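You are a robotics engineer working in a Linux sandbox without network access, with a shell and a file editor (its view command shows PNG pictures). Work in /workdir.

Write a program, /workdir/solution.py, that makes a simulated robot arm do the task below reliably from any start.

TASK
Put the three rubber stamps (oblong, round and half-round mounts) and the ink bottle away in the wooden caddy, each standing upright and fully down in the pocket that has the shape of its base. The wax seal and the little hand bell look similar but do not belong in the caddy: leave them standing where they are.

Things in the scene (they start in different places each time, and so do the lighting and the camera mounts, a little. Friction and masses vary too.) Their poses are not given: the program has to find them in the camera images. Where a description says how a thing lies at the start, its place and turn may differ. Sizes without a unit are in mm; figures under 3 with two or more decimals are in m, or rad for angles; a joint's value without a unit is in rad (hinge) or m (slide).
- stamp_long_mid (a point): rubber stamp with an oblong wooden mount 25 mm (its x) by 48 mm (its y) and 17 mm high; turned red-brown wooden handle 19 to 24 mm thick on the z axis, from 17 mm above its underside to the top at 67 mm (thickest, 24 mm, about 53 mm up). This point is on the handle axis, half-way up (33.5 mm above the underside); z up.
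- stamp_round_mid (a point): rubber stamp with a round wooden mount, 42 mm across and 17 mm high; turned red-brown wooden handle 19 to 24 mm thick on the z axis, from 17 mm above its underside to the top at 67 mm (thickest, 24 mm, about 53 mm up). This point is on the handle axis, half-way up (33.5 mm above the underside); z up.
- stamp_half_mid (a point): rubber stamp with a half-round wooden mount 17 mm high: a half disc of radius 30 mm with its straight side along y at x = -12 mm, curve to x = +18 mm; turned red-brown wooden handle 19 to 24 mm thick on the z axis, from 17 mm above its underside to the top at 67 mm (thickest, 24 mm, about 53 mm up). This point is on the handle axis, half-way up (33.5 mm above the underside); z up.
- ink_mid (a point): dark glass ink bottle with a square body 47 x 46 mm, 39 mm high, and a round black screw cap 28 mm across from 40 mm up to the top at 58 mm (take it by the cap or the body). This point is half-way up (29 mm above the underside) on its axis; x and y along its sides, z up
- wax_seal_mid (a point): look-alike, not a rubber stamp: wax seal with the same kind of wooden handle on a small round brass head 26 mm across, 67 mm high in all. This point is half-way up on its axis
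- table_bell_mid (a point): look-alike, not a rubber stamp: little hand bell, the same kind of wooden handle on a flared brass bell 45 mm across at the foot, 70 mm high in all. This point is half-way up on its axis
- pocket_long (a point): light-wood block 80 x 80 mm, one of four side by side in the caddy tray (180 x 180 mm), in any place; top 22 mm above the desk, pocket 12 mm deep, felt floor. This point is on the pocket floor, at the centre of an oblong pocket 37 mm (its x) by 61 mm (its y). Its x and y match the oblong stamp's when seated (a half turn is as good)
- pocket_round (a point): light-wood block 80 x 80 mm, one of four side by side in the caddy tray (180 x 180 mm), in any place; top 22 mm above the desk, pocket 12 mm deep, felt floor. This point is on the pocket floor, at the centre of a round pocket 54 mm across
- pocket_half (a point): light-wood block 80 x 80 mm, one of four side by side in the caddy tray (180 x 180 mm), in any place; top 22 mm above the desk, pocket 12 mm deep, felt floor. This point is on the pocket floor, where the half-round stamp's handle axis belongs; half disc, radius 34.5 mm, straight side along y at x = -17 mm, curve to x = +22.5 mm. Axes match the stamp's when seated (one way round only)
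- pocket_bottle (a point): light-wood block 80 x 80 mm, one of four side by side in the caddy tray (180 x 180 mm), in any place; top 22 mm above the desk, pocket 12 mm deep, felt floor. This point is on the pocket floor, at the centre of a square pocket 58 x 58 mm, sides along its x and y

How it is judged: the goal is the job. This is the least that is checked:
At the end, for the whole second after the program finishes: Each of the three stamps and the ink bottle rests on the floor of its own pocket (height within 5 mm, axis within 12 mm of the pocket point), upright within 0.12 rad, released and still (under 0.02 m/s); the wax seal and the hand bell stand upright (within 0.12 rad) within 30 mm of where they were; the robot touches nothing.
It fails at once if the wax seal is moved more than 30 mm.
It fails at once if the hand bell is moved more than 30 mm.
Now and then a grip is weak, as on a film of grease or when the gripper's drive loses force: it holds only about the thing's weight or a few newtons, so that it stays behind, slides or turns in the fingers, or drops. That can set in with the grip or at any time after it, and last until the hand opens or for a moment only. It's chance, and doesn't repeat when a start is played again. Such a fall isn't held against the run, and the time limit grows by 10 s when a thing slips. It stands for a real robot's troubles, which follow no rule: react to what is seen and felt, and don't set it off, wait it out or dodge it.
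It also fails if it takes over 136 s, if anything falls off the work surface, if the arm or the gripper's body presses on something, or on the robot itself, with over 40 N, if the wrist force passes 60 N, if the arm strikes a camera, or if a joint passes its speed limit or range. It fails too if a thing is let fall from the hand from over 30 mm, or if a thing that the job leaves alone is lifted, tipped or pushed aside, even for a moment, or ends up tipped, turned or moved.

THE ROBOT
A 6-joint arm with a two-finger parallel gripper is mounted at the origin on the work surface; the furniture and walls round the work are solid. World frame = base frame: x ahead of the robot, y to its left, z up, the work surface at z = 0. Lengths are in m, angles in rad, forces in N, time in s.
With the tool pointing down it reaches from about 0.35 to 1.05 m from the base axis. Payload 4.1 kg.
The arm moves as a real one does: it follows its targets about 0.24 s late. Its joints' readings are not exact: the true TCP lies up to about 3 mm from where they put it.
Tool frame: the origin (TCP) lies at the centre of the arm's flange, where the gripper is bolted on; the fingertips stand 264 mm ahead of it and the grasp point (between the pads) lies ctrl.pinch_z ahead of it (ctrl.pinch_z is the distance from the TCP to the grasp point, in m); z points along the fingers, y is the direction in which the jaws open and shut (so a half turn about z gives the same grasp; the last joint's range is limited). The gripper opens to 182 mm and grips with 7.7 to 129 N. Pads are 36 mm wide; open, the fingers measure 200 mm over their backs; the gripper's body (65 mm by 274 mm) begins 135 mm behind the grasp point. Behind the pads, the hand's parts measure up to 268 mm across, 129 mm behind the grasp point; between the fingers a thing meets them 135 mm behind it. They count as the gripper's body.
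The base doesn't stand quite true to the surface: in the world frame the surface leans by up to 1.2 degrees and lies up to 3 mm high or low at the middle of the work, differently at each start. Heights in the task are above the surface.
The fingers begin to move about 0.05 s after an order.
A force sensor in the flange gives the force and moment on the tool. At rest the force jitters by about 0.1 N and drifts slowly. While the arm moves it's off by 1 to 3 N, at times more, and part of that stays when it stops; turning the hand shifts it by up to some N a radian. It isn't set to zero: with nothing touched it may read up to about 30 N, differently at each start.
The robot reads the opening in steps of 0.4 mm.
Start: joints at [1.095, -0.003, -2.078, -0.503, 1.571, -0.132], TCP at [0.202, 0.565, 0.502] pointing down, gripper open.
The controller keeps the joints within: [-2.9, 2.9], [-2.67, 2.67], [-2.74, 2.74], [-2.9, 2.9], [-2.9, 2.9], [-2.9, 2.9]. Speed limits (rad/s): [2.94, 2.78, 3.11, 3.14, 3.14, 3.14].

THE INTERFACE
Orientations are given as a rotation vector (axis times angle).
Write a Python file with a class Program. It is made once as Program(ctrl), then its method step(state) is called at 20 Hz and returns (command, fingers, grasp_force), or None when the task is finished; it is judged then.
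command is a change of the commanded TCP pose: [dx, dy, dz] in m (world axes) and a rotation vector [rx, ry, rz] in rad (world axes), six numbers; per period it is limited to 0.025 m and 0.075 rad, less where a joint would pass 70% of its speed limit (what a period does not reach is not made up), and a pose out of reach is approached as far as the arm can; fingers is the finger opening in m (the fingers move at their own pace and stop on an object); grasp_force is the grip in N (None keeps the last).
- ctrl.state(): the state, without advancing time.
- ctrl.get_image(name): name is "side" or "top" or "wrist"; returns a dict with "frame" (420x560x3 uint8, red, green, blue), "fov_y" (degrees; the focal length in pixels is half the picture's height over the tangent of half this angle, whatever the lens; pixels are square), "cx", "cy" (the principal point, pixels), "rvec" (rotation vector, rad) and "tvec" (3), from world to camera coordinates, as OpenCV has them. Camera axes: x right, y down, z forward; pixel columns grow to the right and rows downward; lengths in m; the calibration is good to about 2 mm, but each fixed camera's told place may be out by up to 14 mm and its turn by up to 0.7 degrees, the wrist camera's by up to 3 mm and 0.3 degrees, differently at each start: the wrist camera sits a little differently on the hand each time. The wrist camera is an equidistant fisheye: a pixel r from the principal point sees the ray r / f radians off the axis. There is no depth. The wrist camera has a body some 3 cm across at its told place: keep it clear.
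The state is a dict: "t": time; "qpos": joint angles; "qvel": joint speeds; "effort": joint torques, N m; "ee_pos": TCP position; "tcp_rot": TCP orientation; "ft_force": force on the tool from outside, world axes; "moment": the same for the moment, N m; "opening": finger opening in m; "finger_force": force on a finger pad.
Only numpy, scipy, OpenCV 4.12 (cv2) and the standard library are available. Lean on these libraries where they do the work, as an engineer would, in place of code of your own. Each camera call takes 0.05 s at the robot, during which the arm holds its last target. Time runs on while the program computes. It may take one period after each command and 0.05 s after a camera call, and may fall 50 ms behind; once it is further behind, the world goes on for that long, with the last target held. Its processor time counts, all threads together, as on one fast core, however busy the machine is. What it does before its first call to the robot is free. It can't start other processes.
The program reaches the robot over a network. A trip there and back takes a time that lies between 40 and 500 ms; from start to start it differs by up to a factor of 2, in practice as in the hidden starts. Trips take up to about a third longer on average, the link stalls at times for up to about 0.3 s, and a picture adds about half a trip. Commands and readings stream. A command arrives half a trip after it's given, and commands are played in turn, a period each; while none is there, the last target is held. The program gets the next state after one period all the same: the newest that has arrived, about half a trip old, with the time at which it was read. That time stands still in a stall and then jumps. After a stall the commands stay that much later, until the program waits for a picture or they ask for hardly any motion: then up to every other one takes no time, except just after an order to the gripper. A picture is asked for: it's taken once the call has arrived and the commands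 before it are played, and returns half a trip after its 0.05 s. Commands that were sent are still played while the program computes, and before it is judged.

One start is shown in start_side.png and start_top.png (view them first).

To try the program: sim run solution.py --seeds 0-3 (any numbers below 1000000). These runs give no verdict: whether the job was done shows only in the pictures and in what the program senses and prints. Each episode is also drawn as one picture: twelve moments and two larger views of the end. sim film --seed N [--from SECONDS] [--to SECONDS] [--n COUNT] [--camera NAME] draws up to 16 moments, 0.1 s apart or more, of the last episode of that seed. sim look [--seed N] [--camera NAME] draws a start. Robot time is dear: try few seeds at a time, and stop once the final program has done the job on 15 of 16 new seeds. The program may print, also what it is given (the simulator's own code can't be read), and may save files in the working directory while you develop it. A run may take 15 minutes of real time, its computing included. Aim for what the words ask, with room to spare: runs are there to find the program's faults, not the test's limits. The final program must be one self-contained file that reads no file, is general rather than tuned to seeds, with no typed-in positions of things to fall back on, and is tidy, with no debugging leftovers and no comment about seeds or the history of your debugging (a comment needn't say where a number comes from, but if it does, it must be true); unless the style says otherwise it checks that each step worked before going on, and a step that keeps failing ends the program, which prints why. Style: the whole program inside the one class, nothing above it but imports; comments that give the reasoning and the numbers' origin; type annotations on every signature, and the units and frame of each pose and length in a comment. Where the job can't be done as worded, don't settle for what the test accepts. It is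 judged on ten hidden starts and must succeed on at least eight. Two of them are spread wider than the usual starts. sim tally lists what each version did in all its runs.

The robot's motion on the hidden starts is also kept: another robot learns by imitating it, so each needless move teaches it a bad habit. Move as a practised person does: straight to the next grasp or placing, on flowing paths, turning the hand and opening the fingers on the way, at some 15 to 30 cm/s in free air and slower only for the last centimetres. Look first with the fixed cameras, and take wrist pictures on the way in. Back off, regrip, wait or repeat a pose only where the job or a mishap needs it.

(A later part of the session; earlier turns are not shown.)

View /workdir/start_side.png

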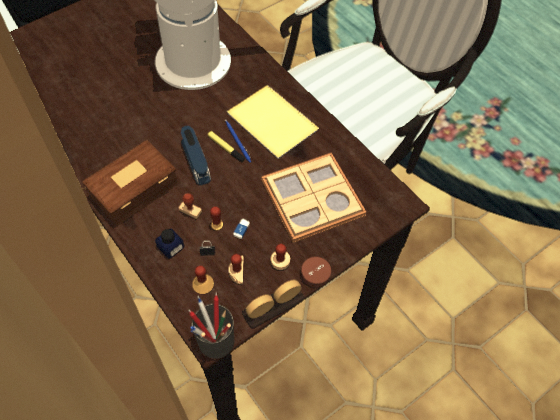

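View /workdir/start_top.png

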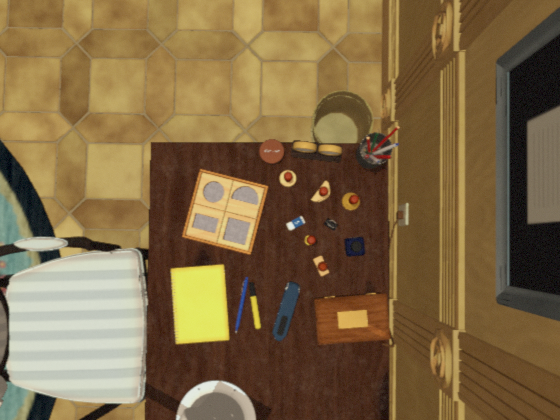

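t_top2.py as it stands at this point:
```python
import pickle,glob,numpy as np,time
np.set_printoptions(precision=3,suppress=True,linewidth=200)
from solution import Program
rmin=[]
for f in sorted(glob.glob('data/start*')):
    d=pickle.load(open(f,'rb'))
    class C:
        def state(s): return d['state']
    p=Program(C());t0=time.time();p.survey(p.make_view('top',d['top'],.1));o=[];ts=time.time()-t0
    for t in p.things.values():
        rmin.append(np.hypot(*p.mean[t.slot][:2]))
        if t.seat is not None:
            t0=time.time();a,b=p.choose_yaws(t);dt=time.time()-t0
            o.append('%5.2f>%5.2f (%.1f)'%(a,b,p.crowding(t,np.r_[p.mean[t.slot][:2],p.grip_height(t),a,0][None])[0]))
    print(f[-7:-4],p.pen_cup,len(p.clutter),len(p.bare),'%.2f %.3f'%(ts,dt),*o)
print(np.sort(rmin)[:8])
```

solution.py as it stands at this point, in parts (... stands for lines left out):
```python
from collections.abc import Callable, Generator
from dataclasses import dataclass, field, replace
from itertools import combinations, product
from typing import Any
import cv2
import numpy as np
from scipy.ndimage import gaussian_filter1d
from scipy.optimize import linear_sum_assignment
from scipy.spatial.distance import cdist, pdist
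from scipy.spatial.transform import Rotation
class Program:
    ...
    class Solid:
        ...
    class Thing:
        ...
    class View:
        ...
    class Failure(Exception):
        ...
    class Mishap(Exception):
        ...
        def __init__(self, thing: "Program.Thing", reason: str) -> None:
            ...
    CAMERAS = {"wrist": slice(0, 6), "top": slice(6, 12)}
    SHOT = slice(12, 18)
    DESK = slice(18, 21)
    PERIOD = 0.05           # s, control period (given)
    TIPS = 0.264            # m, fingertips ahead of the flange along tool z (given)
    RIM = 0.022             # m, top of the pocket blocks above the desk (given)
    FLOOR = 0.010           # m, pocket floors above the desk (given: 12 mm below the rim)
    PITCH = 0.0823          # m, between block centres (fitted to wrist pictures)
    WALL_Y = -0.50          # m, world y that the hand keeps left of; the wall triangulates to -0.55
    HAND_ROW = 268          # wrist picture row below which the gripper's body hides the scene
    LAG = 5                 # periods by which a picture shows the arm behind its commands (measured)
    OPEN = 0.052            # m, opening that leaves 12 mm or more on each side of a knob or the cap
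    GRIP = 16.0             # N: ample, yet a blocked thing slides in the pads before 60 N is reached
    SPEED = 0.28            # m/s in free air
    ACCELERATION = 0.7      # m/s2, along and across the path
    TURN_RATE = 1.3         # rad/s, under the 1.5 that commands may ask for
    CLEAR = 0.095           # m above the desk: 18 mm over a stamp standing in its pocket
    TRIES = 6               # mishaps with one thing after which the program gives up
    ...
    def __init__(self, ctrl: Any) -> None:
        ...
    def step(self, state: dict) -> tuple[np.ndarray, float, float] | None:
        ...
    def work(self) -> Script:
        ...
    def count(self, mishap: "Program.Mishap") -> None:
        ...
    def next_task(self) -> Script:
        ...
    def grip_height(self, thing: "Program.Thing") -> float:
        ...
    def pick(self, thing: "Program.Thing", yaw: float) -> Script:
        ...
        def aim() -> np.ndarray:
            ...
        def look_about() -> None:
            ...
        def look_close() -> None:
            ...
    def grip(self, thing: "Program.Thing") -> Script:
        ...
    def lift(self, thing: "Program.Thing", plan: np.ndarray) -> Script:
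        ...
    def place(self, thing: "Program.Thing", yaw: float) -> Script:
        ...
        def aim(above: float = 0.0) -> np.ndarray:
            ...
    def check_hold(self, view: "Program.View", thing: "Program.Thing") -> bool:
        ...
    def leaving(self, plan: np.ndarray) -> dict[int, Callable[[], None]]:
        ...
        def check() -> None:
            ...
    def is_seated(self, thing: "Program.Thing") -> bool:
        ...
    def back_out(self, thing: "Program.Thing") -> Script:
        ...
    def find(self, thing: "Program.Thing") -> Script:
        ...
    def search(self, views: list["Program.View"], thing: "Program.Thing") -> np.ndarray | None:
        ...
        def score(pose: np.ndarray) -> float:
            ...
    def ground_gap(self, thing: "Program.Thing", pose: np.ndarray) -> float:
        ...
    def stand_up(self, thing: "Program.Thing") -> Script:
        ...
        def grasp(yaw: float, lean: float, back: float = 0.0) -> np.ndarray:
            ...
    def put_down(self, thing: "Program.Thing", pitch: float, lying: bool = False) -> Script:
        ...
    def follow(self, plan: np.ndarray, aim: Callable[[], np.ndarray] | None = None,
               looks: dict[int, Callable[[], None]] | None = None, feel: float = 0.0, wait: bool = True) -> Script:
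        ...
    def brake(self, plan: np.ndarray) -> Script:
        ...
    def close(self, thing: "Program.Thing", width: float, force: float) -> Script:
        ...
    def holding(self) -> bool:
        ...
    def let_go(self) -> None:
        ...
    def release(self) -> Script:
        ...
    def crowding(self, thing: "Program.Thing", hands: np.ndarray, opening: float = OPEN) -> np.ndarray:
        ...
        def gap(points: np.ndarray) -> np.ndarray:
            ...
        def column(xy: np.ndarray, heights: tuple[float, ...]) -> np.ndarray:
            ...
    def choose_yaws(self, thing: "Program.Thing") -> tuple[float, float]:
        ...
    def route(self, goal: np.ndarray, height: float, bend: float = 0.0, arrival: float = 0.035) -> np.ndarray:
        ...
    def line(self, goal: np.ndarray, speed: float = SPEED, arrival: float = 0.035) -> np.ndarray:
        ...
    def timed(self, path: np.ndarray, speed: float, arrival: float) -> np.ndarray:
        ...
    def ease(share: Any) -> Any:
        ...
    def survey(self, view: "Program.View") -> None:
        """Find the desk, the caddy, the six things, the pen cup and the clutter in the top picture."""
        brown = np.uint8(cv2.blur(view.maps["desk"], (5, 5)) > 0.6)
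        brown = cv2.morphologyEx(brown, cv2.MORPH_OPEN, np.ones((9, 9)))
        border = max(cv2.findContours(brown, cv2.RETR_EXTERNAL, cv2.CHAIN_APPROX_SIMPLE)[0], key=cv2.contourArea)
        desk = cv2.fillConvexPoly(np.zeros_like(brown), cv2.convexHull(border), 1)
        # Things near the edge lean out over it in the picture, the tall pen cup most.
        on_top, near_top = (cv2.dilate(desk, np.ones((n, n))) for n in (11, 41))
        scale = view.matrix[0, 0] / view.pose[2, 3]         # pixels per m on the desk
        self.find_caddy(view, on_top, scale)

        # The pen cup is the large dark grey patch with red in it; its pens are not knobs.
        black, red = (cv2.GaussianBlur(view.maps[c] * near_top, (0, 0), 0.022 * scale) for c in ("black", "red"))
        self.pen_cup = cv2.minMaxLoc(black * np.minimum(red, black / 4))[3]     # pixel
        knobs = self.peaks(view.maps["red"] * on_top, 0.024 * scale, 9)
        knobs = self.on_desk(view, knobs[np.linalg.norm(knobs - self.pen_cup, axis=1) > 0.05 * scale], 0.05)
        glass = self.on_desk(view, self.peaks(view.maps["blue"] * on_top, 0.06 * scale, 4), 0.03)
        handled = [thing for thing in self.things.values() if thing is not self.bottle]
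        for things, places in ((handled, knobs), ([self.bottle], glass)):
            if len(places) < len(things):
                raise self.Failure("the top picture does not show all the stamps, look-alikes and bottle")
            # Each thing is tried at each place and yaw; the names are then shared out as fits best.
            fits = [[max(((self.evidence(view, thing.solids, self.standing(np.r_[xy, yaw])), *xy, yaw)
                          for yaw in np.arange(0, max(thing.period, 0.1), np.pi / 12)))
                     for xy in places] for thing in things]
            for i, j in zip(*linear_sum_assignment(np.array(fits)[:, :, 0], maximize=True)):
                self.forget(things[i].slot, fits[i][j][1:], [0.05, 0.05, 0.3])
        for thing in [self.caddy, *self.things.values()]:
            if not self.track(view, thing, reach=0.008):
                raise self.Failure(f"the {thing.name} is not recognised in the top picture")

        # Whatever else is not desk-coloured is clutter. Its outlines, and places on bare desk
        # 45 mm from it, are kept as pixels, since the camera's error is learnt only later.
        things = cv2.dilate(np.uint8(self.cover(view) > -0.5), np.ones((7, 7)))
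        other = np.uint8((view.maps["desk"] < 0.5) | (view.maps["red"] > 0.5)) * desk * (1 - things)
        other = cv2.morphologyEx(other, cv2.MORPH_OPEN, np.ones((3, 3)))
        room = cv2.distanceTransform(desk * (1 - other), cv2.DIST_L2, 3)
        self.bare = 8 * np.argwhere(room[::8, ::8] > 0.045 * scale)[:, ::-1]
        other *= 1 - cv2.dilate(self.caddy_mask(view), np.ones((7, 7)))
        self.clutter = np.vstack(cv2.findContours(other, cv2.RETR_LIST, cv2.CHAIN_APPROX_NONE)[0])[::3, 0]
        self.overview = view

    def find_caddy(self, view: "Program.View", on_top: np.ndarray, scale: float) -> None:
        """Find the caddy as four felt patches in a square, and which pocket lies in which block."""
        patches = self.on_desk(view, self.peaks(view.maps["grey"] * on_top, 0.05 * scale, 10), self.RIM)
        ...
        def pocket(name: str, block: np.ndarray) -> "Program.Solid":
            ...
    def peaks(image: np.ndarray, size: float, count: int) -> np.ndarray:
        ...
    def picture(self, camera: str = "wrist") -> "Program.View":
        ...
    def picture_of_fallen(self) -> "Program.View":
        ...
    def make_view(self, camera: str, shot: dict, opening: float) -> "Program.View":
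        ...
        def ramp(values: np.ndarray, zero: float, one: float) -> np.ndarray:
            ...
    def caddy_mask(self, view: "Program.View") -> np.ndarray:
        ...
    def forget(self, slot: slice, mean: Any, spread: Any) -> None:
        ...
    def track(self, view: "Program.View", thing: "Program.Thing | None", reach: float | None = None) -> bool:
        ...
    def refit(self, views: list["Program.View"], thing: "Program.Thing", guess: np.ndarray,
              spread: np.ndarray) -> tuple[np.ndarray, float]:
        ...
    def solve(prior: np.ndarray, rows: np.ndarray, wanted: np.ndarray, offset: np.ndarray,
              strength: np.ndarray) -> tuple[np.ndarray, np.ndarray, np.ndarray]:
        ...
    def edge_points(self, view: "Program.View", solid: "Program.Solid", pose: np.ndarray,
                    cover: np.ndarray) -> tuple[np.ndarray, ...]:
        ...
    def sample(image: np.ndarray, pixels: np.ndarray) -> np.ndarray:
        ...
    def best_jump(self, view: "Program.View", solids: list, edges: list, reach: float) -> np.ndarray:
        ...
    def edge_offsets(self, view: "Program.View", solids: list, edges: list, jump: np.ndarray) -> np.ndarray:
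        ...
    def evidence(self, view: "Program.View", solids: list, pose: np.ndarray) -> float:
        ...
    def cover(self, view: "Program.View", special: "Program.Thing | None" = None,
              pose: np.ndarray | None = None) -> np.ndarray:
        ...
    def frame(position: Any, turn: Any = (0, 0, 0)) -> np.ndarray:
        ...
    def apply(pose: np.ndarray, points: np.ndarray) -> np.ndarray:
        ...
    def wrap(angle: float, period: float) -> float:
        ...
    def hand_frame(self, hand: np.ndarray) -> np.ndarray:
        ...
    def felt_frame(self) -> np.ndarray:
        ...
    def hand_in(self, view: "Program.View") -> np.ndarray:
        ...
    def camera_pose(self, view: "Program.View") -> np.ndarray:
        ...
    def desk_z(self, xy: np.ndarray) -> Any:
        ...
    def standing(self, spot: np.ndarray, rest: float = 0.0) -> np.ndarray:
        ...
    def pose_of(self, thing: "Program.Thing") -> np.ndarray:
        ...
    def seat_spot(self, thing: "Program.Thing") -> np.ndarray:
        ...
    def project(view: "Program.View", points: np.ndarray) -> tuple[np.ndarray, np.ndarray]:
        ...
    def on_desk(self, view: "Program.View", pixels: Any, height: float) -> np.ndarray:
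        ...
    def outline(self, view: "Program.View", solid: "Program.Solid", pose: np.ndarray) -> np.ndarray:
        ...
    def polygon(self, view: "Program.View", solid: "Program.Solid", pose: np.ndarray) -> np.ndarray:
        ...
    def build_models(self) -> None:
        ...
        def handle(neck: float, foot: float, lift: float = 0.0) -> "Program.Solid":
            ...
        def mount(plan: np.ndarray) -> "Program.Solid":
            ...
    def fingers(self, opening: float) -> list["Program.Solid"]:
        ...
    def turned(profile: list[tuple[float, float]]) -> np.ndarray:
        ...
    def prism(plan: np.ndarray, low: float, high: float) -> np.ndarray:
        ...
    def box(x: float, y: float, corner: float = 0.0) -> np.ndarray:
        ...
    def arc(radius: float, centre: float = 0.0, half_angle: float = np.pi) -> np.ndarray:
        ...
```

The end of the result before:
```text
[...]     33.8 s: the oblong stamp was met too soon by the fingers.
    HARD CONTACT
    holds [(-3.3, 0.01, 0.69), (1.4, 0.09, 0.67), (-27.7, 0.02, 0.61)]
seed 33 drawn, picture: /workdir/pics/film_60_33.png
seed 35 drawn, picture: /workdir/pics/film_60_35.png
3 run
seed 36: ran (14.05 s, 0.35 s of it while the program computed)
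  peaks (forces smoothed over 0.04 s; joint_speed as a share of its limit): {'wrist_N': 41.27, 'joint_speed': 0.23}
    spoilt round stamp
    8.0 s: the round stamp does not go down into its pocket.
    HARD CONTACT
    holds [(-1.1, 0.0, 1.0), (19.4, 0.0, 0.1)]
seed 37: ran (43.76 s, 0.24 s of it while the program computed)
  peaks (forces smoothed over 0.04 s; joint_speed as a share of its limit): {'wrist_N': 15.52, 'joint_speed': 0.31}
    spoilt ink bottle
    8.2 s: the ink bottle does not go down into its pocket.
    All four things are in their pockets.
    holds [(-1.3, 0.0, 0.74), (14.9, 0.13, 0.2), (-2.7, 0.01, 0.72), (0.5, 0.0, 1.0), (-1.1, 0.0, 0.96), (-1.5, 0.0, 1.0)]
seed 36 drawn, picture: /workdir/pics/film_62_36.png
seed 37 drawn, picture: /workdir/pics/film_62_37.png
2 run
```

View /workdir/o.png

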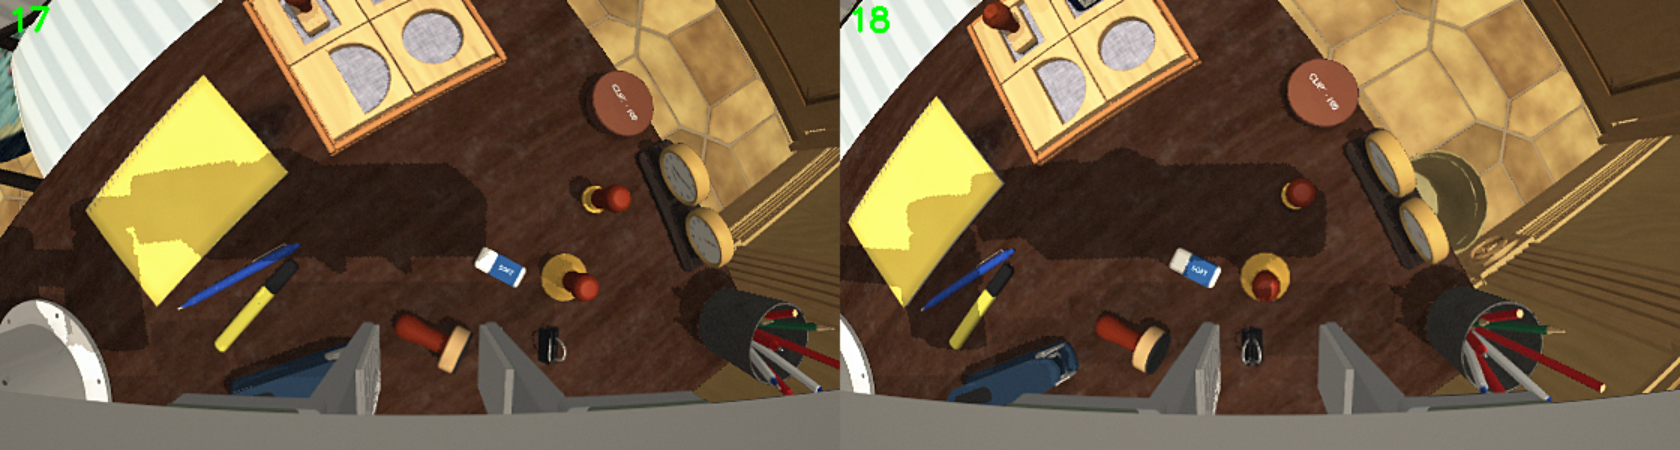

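```bash
cd /workdir && export OMP_NUM_THREADS=1 OPENBLAS_NUM_THREADS=1; cat probe0.py; cat > t_34.py <<'E'
import pickle,numpy as np,cv2,sys
from solution import Program
log,pics,*_=pickle.load(open('data/ep_%s.pkl'%sys.argv[1],'rb'))
class C:
    def state(s): return log[0][0]
p=Program(C());v=p.make_view('top',pics[1][2],.18);f=pics[1][2]['frame']
G=lambda m:np.uint8(np.dstack([m*255]*3))
cv2.imwrite('o.png',np.vstack([np.hstack([f,G(v.maps['desk']),G(v.maps['grey'])]),np.hstack([G(v.maps[c]) for c in('red','wood','blue')])])[...,::-1])
E
python3 t_34.py 34
```

View /workdir/o.png

```text
import numpy as np, pickle, os, time
class Program:
    def __init__(self, ctrl):
        d={n:ctrl.get_image(n) for n in ('top','side')}
        d['state']=ctrl.state()
        fn='/workdir/data/fix_%d_%d.pkl'%(time.time()*1000,os.getpid())
        print(fn,d['state']['t'])
        pickle.dump(d,open(fn,'wb'))
    def step(self,s): return None
```

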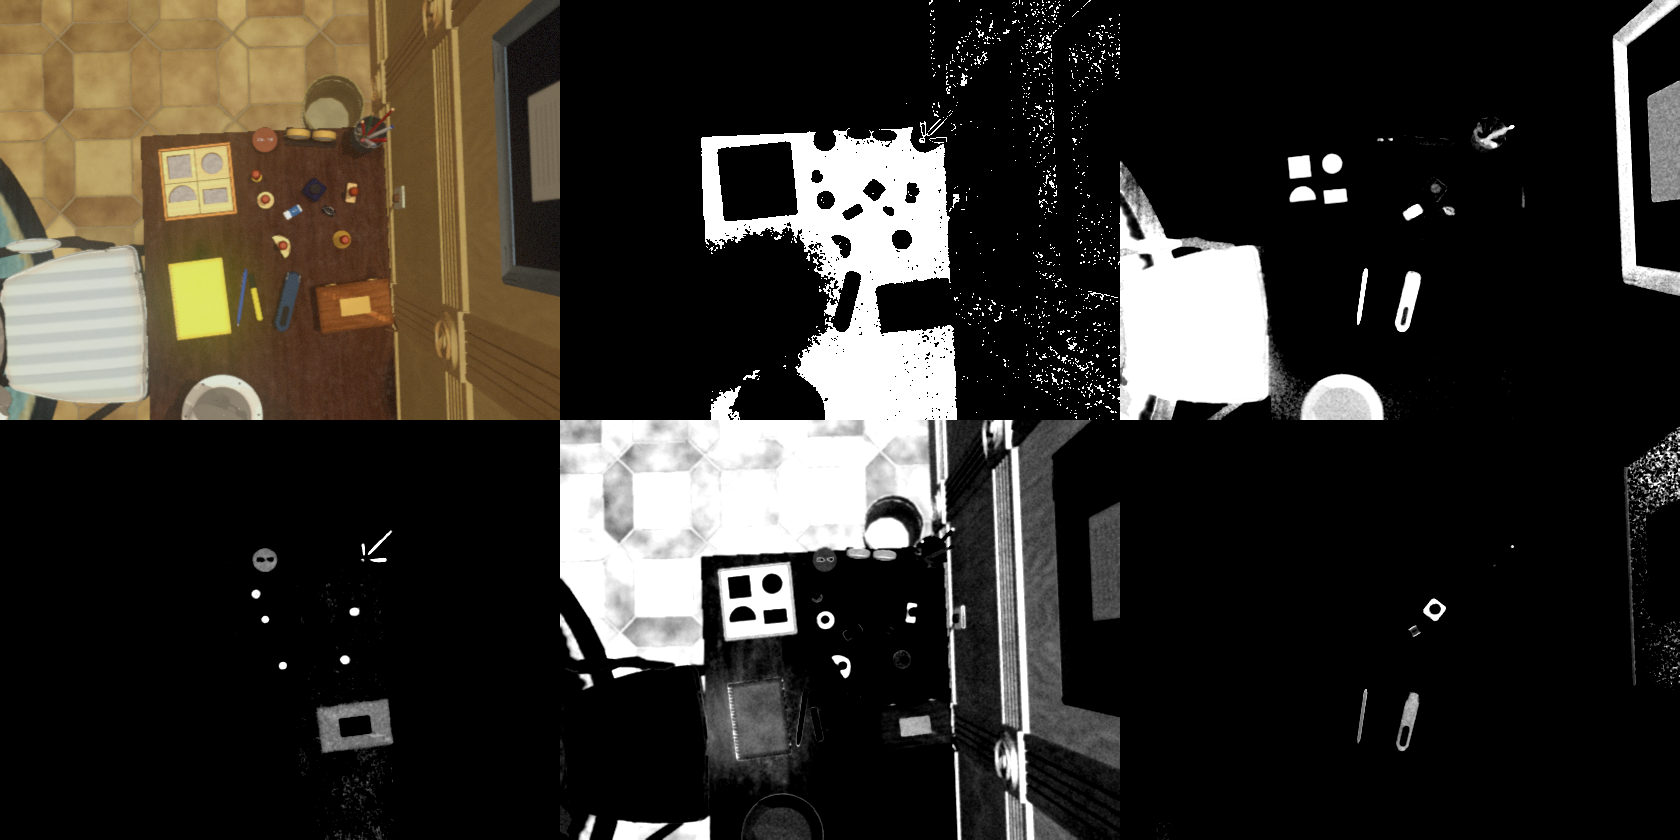

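```bash
cd /workdir && export OMP_NUM_THREADS=1 OPENBLAS_NUM_THREADS=1; time sim look --seed 34 --camera top; python3 - <<'E'
import pickle,cv2,glob,numpy as np,os
f=max(glob.glob('pics/*'),key=os.path.getmtime);a=cv2.imread(f)[...,::-1];b=pickle.load(open('data/ep_34.pkl','rb'))[1][1][2]['frame'];print(f,a.shape)
if a.shape==b.shape: print(np.abs(a.astype(int)-b).mean())
E
```

```text
picture: /workdir/pics/look_6.png
pics/look_6.png (420, 560, 3)
2.167230725623583

real	0m1.044s
user	0m0.033s
sys	0m0.004s
```

```bash
cd /workdir && export OMP_NUM_THREADS=1 OPENBLAS_NUM_THREADS=1; mkdir -p looks; for s in $(seq 100 219); do f=$(sim look --seed $s --camera top | sed 's/picture: //'); cp $f looks/top_$s.png; done; ls looks | wc -l
python3 - <<'E'
s=open('solution.py').read()
def rep(a,b):
    global s
    assert s.count(a)==1,(s.count(a),a)
    s=s.replace(a,b)
a=s.index('        brown = cv2.morphologyEx(brown');b=s.index('        # Things near the edge lean')
s=s[:a]+'''        # Things and their glare cut the desk's brown into pieces; it is the hull of the large ones.
        pieces = cv2.findContours(cv2.morphologyEx(brown, cv2.MORPH_OPEN, np.ones((7, 7))),
                                  cv2.RETR_EXTERNAL, cv2.CHAIN_APPROX_SIMPLE)[0]
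        border = np.vstack([piece for piece in pieces if cv2.contourArea(piece) > 400])
        desk = cv2.fillConvexPoly(np.zeros_like(brown), cv2.convexHull(border), 1)
'''+s[b:]
open('solution.py','w').write(s)
E
cat > t_looks.py <<'E'
import pickle,glob,numpy as np,cv2,sys
from multiprocessing import Pool
from solution import Program
d=pickle.load(open('data/start_000.pkl','rb'))
class C:
    def state(s): return d['state']
def one(f):
    shot=dict(d['top'],frame=np.ascontiguousarray(cv2.imread(f)[...,::-1]));p=Program(C());v=p.make_view('top',shot,.1);qs=[]
    tr=p.track
    def track(*a,**k):
        r=tr(*a,**k);qs.append(min(p.quality));return r
    p.track=track
    try: p.survey(v);msg=''
    except Exception as e: msg=repr(e)
    im=cv2.resize(shot['frame'],None,fx=1.5,fy=1.5)
    if not msg:
        for t,col in zip([p.caddy,*p.things.values()],[(255,255,255),(0,255,0),(0,255,255),(255,0,255),(255,255,0),(255,0,0),(0,0,255)]):
            for s in t.solids[1:]: cv2.polylines(im,[np.int32(1.5*p.project(v,p.outline(v,s,np.linalg.inv(p.camera_pose(v))@p.pose_of(t)))[0]+.75)],True,col if t is not p.caddy else (0,0,0))
        cv2.circle(im,tuple(int(1.5*a) for a in p.pen_cup),5,(0,255,0),-1)
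    im=im[170:410,190:610].copy();cv2.putText(im,f[-7:-4],(2,235),0,.5,(255,255,255),1)
    return f,msg,np.round(qs,2).tolist(),im,None if msg else [p.mean[t.slot].copy() for t in [p.caddy,*p.things.values()]]+[np.r_[p.on_desk(v,p.pen_cup,.08)[0],0]]
if __name__=='__main__':
    R=Pool(4).map(one,sorted(glob.glob('looks/top_*.png')))
    for f,msg,qs,im,m in R:
        if msg or min(qs)<.8: print(f,msg,qs)
    M=np.array([r[4] for r in R if r[4]]);np.set_printoptions(precision=3,suppress=True);print(M.min(0)[:,:2],M.max(0)[:,:2],np.sort(np.hypot(M[:,1:5,0],M[:,1:5,1]).ravel())[:10])
    for k in range(0,len(R),24):
        T=[r[3] for r in R[k:k+24]];T+=[0*T[0]]*(-len(T)%4);cv2.imwrite('sheet%d.png'%(k//24),np.vstack([np.hstack(T[i:i+4]) for i in range(0,len(T),4)])[...,::-1])
E
cp pics/look_6.png looks/top_034.png; python3 t_looks.py
```

```text
120
looks/top_115.png  [0.72, 0.93, 1.0, 1.0, 1.0, 1.0, 1.0]
looks/top_121.png  [0.94, 1.0, 0.94, 1.0, 1.0, 1.0, 0.72]
looks/top_133.png Failure('the ink bottle is not recognised in the top picture') [0.96, 1.0, 1.0, 1.0, 0.12]
looks/top_146.png Failure('the ink bottle is not recognised in the top picture') [0.96, 0.73, 1.0, 0.88, 0.0]
looks/top_158.png Failure("the caddy's four pockets are not in the top picture") []
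looks/top_171.png Failure("the caddy's four pockets are not in the top picture") []
looks/top_173.png Failure('the ink bottle is not recognised in the top picture') [0.9, 1.0, 1.0, 1.0, 0.19]
looks/top_174.png Failure('the ink bottle is not recognised in the top picture') [0.94, 1.0, 1.0, 1.0, 0.0]
looks/top_177.png Failure("the caddy's four pockets are not in the top picture") []
looks/top_184.png Failure("the caddy's four pockets are not in the top picture") []
looks/top_191.png Failure('the ink bottle is not recognised in the top picture') [0.85, 1.0, 1.0, 1.0, 0.19]
looks/top_197.png  [0.96, 1.0, 1.0, 1.0, 1.0, 1.0, 0.78]
looks/top_212.png  [0.94, 1.0, 1.0, 0.88, 1.0, 1.0, 0.78]
looks/top_219.png  [0.96, 1.0, 1.0, 1.0, 1.0, 1.0, 0.67]
[[ 0.506 -0.013]
 [ 0.377 -0.387]
 [ 0.369 -0.401]
 [ 0.385 -0.381]
 [ 0.387 -0.389]
 [ 0.376 -0.382]
 [ 0.376 -0.39 ]
 [ 0.656 -0.363]] [[ 0.625  0.11 ]
 [ 0.656 -0.019]
 [ 0.687 -0.017]
 [ 0.638 -0.038]
 [ 0.638 -0.038]
 [ 0.637 -0.064]
 [ 0.628 -0.073]
 [ 0.704 -0.32 ]] [0.425 0.426 0.431 0.439 0.439 0.44  0.44  0.442 0.443 0.443]
```

```bash
cd /workdir && export OMP_NUM_THREADS=1 OPENBLAS_NUM_THREADS=1; cat > t_fail.py <<'E'
import sys
from t_looks import *
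G=lambda m:np.uint8(np.dstack([m*255]*3));T=[]
for s in sys.argv[1:]:
    f=np.ascontiguousarray(cv2.imread('looks/top_%s.png'%s)[...,::-1]);p=Program(C());v=p.make_view('top',dict(d['top'],frame=f),.1)
    T.append(np.hstack([a[110:290,120:420] for a in [f]+[G(v.maps[c]) for c in('desk','grey','blue','glass','cap')]]))
cv2.imwrite('o.png',np.vstack(T)[...,::-1])
E
python3 t_fail.py 133 146 173 174 191 158 171 177 184
```

View /workdir/o.png

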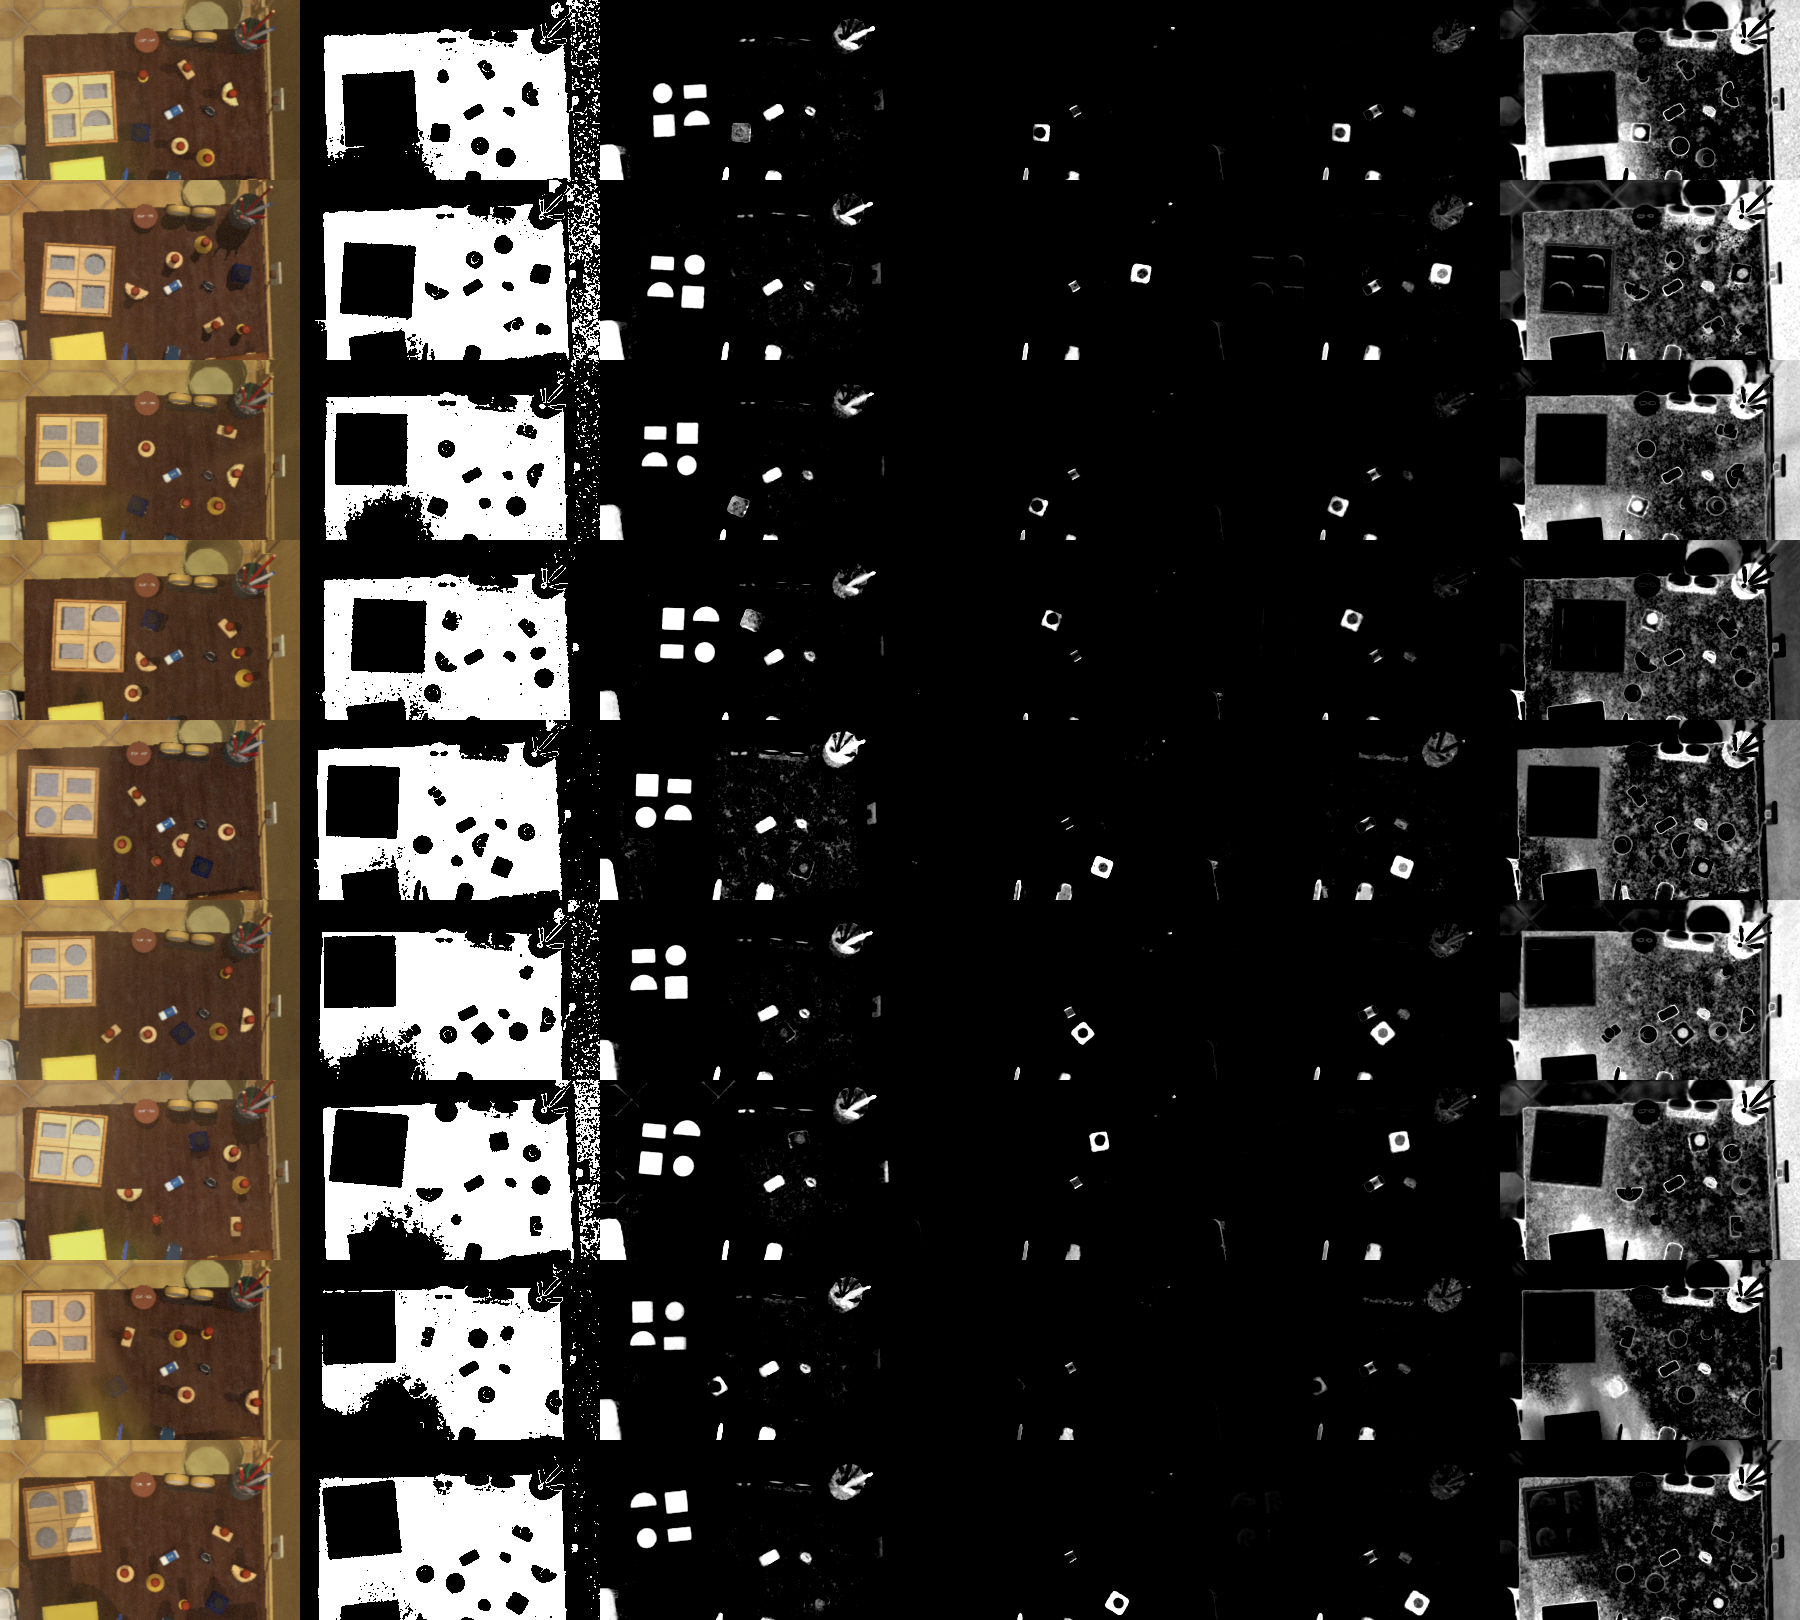

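```bash
cd /workdir && export OMP_NUM_THREADS=1 OPENBLAS_NUM_THREADS=1; python3 - <<'E'
s=open('solution.py').read()
def rep(a,b):
    global s
    assert s.count(a)==1,(s.count(a),a)
    s=s.replace(a,b)
rep("it is the hull of the large ones.","a rectangle takes in the large ones.")
rep('''        desk = cv2.fillConvexPoly(np.zeros_like(brown), cv2.convexHull(border), 1)
''','''        desk = cv2.fillConvexPoly(np.zeros_like(brown), np.int32(cv2.boxPoints(cv2.minAreaRect(border))), 1)
''')
a=s.index('        glass = self.on_desk(view');b=s.index('        # Whatever else is not desk')
s=s[:a]+'''        handled = [thing for thing in self.things.values() if thing is not self.bottle]
        if len(knobs) < len(handled):
            raise self.Failure("the top picture does not show the five wooden handles")

        def best_fit(thing: "Program.Thing", xy: np.ndarray) -> tuple[float, float, float, float]:
            """The evidence for a thing at world x, y (m), and the spot with the yaw that gives most."""
            return max((self.evidence(view, thing.solids, self.standing(np.r_[xy, yaw])), *xy, yaw)
                       for yaw in np.arange(0, max(thing.period, 0.1), np.pi / 12))

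        # Each handled thing is tried at each knob; the names are then shared out as fits best.
        fits = np.array([[best_fit(thing, xy) for xy in knobs] for thing in handled])
        for i, j in zip(*linear_sum_assignment(fits[:, :, 0], maximize=True)):
            self.forget(handled[i].slot, fits[i, j, 1:], [0.05, 0.05, 0.3])
        if not self.track(view, self.caddy, reach=0.008):
            raise self.Failure("the caddy is not recognised in the top picture")
        unsure = [thing for thing in handled if not self.track(view, thing, reach=0.008)]
        # The stapler is blue too, so the blue patches are tried in turn until the outline fits.
        glass = self.on_desk(view, self.peaks(view.maps["blue"] * on_top, 0.06 * scale, 5), 0.03)
        for fit in sorted((best_fit(self.bottle, xy) for xy in glass), reverse=True):
            self.forget(self.bottle.slot, fit[1:], [0.05, 0.05, 0.3])
            if self.track(view, self.bottle, reach=0.008):
                break
        else:
            unsure.append(self.bottle)
        for thing in unsure:                                # left to the wrist camera to find
            thing.lost_at = np.median(knobs, axis=0)

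'''+s[b:]
open('solution.py','w').write(s)
t=open('t_looks.py').read()
t=t.replace("qs.append(min(p.quality));return r","r and qs.append(min(p.quality));return r").replace("p.survey(v);msg=''","p.survey(v);msg=' '.join(t.name for t in p.things.values() if t.lost_at is not None)")
open('t_looks.py','w').write(t)
E
python3 t_looks.py; python3 t_top2.py | tail -25 | cut -c1-120 | head -5
```

View /workdir/sheet0.png

```text
looks/top_115.png  [0.72, 0.93, 1.0, 1.0, 1.0, 1.0, 1.0]
looks/top_121.png  [0.94, 1.0, 0.94, 1.0, 1.0, 0.72, 1.0]
looks/top_146.png  [0.96, 0.73, 1.0, 0.88, 1.0, 0.64, 1.0]
looks/top_177.png ink bottle [0.61, 1.0, 1.0, 1.0, 1.0, 1.0]
looks/top_197.png  [0.96, 1.0, 1.0, 1.0, 1.0, 0.78, 1.0]
looks/top_212.png  [0.94, 1.0, 1.0, 0.88, 1.0, 0.78, 1.0]
looks/top_219.png  [0.96, 1.0, 1.0, 1.0, 1.0, 0.67, 1.0]
[[ 0.506 -0.013]
 [ 0.377 -0.387]
 [ 0.369 -0.401]
 [ 0.385 -0.381]
 [ 0.384 -0.389]
 [ 0.376 -0.382]
 [ 0.376 -0.39 ]
 [ 0.656 -0.363]] [[ 0.625  0.112]
 [ 0.656 -0.018]
 [ 0.687 -0.018]
 [ 0.638 -0.038]
 [ 0.639 -0.038]
 [ 0.637 -0.064]
 [ 0.628 -0.047]
 [ 0.704 -0.319]] [0.414 0.425 0.426 0.431 0.432 0.439 0.439 0.44  0.441 0.442]
000 (371, 153) 597 248 0.17 0.003  1.05> 0.78 (4.7) -0.26>-0.26 (0.6)  1.23> 2.13 (0.0)  1.23> 0.90 (0.0)
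001 (359, 139) 582 261 0.16 0.004  1.23> 0.50 (0.0)  1.23> 1.23 (0.0)  1.23>-0.49 (0.0)  0.53> 0.88 (0.0)
002 (361, 143) 653 260 0.16 0.004  0.88> 1.04 (0.0)  1.23> 1.23 (0.0)  0.53> 2.51 (0.0) -0.26>-0.71 (2.7)
003 (365, 143) 2821 280 0.18 0.006  1.58> 0.04 (3.6)  1.23> 1.23 (0.0)  1.23>-0.44 (0.0)  1.23> 1.08 (0.0)
004 (360, 154) 689 237 0.17 0.004  0.70> 2.04 (0.0)  1.23> 1.23 (0.0)  1.23>-0.18 (0.0)  1.23> 0.76 (0.0)
```

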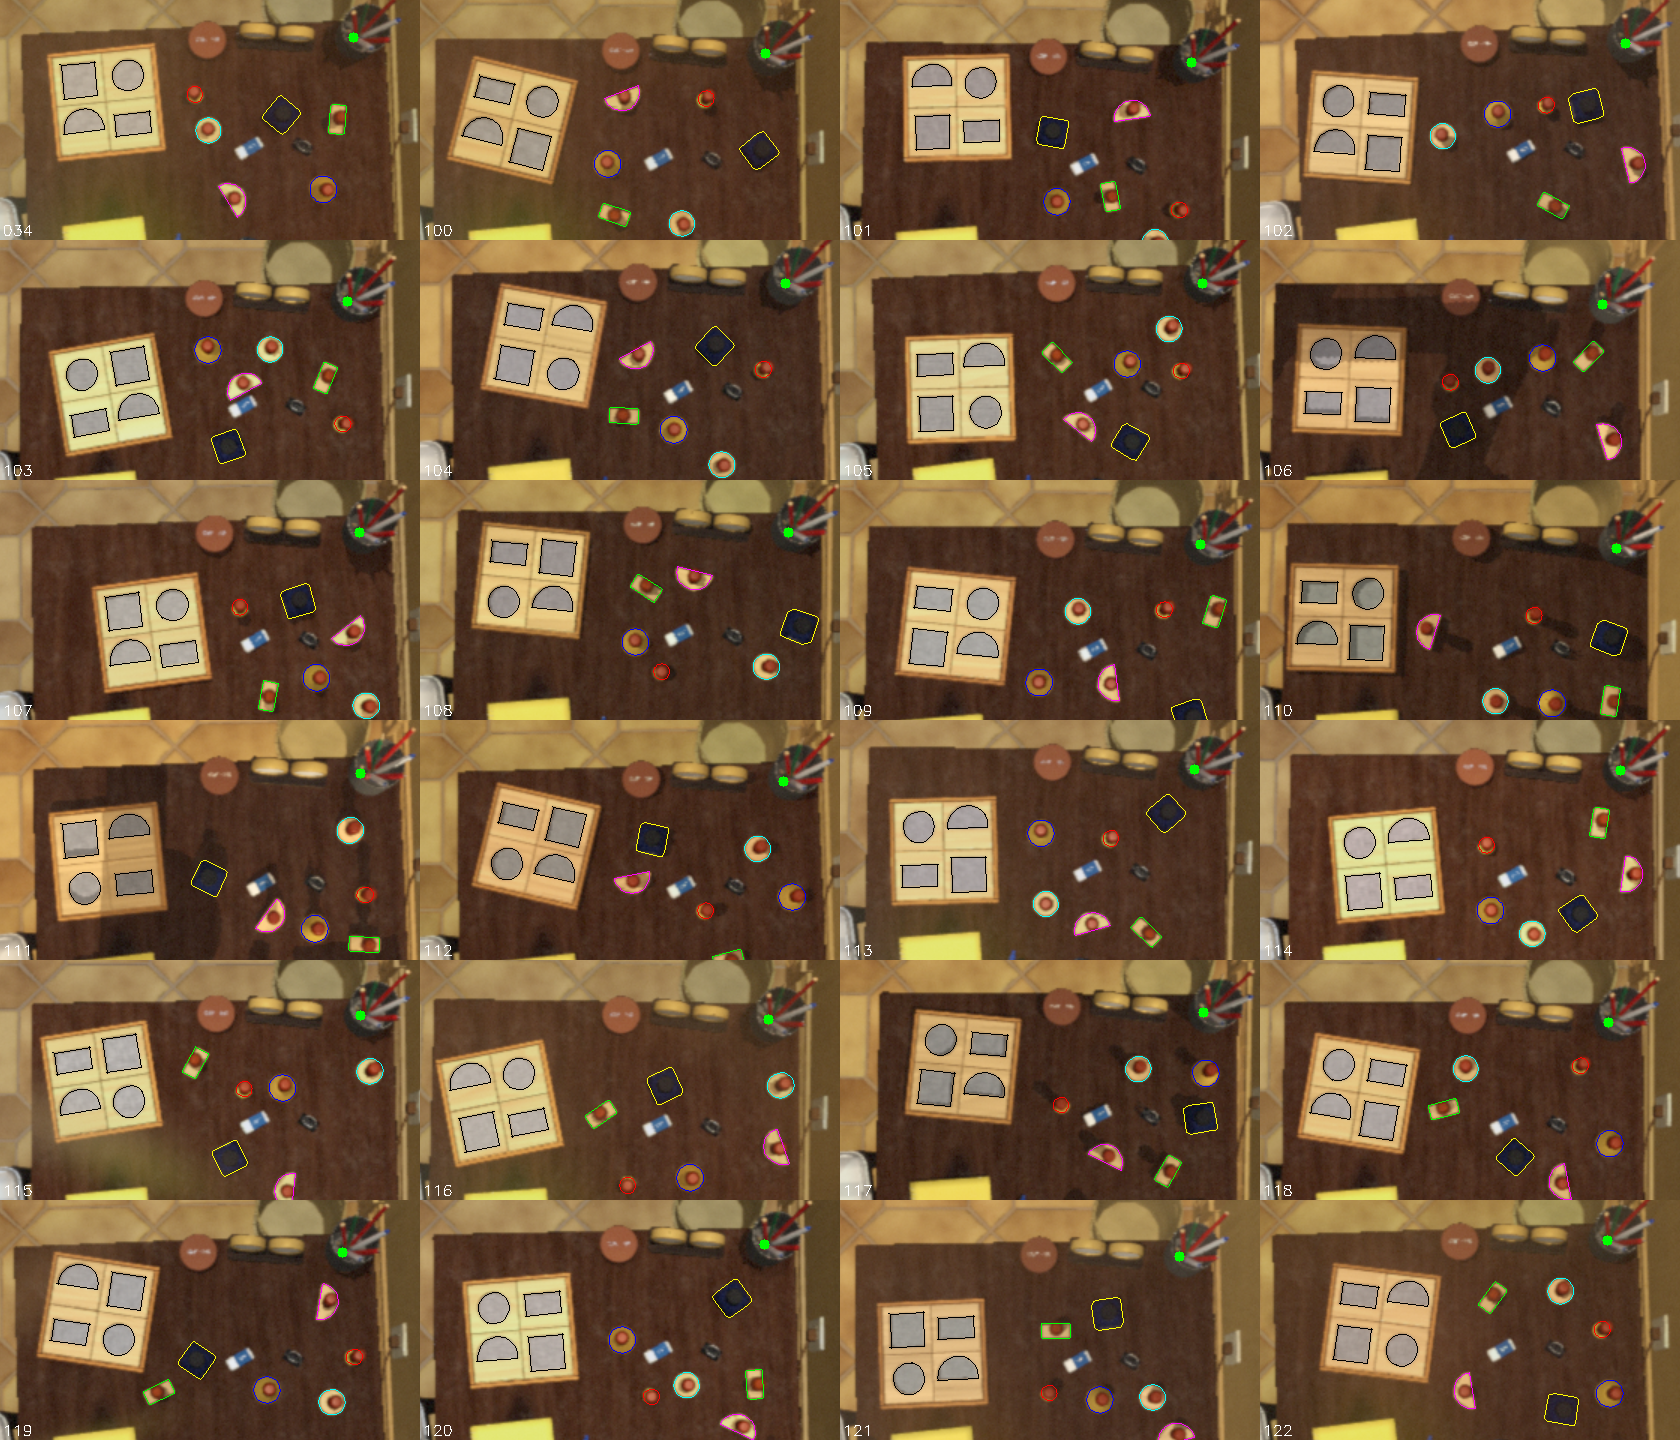

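```bash
cd /workdir && export OMP_NUM_THREADS=1 OPENBLAS_NUM_THREADS=1; python3 - <<'E'
s=open('solution.py').read()
a=s.index('        # Things and their glare cut');b=s.index('        scale = view.matrix[0, 0] / view.pose[2, 3]')
s=s[:a]+'''        # Things and their glare cut the desk's brown into pieces; the desk is the hull of the large ones.
        pieces = cv2.findContours(cv2.morphologyEx(brown, cv2.MORPH_OPEN, np.ones((9, 9))),
                                  cv2.RETR_EXTERNAL, cv2.CHAIN_APPROX_SIMPLE)[0]
        areas = [cv2.contourArea(piece) for piece in pieces]
        border = np.vstack([piece for piece, area in zip(pieces, areas) if area > 0.15 * max(areas)])
        desk = cv2.fillConvexPoly(np.zeros_like(brown), cv2.convexHull(border), 1)
        # The caddy may hide a corner, and things near the edge lean out over it, the tall pen cup most.
        whole = cv2.fillConvexPoly(np.zeros_like(brown), np.int32(cv2.boxPoints(cv2.minAreaRect(border))), 1)
        on_top, near_top = (cv2.dilate(whole, np.ones((n, n))) for n in (11, 41))
'''+s[b:]
open('solution.py','w').write(s)
t=open('t_looks.py').read()
t=t.replace("[np.r_[p.on_desk(v,p.pen_cup,.08)[0],0]]","[np.r_[p.on_desk(v,p.pen_cup,.08)[0],0],np.r_[len(p.clutter),p.clutter[:,0].max(),0]]")
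t=t.replace("    for k in range(0,len(R),24)","    print([(r[0][-7:-4],r[4][-1][:2].tolist()) for r in R if r[4] and (r[4][-1][0]>900 or r[4][-1][1]>420)])\n    for k in range(0,len(R),24)")
open('t_looks.py','w').write(t)
import pickle,glob,cv2
for f in glob.glob('data/start_*.pkl'): cv2.imwrite('looks/top_%s.png'%f[-7:-4],pickle.load(open(f,'rb'))['top']['frame'][...,::-1])
E
python3 t_looks.py; python3 t_top2.py | cut -c1-120 | head -5
```

```text
looks/top_115.png  [0.72, 0.93, 1.0, 1.0, 1.0, 1.0, 1.0]
looks/top_121.png  [0.94, 1.0, 0.94, 1.0, 1.0, 0.72, 1.0]
looks/top_146.png  [0.96, 0.73, 1.0, 0.88, 1.0, 0.64, 1.0]
looks/top_177.png ink bottle [0.61, 1.0, 1.0, 1.0, 1.0, 1.0]
looks/top_197.png  [0.96, 1.0, 1.0, 1.0, 1.0, 0.78, 1.0]
looks/top_212.png  [0.94, 1.0, 1.0, 0.88, 1.0, 0.78, 1.0]
looks/top_219.png  [0.96, 1.0, 1.0, 1.0, 1.0, 0.67, 1.0]
[[  0.506  -0.013]
 [  0.377  -0.396]
 [  0.369  -0.401]
 [  0.385  -0.381]
 [  0.384  -0.389]
 [  0.376  -0.382]
 [  0.376  -0.39 ]
 [  0.656  -0.363]
 [417.    376.   ]] [[  0.625   0.112]
 [  0.656  -0.018]
 [  0.687  -0.018]
 [  0.638  -0.038]
 [  0.639  -0.038]
 [  0.637  -0.064]
 [  0.644  -0.047]
 [  0.704  -0.319]
 [692.    401.   ]] [0.414 0.425 0.426 0.431 0.432 0.434 0.434 0.439 0.439 0.44 ]
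[]
000 (371, 153) 509 244 0.19 0.004  0.97> 0.69 (1.0) -0.26>-0.26 (0.6)  1.23> 2.13 (0.0)  1.23> 0.90 (0.0)
001 (359, 139) 479 262 0.18 0.004  1.23> 0.50 (0.0)  1.23> 1.23 (0.0)  1.23>-0.49 (0.0)  0.53> 0.88 (0.0)
002 (361, 143) 469 262 0.17 0.004  0.79> 0.95 (0.0)  1.23> 1.23 (0.0)  0.53> 2.51 (0.0) -0.26>-0.71 (2.7)
003 (365, 143) 513 266 0.18 0.004  1.14>-0.40 (0.5)  1.23> 1.23 (0.0)  1.23>-0.44 (0.0)  1.23> 1.08 (0.0)
004 (360, 154) 465 235 0.17 0.004  0.70> 2.04 (0.0)  1.23> 1.23 (0.0)  1.23>-0.18 (0.0)  1.23> 0.76 (0.0)
```

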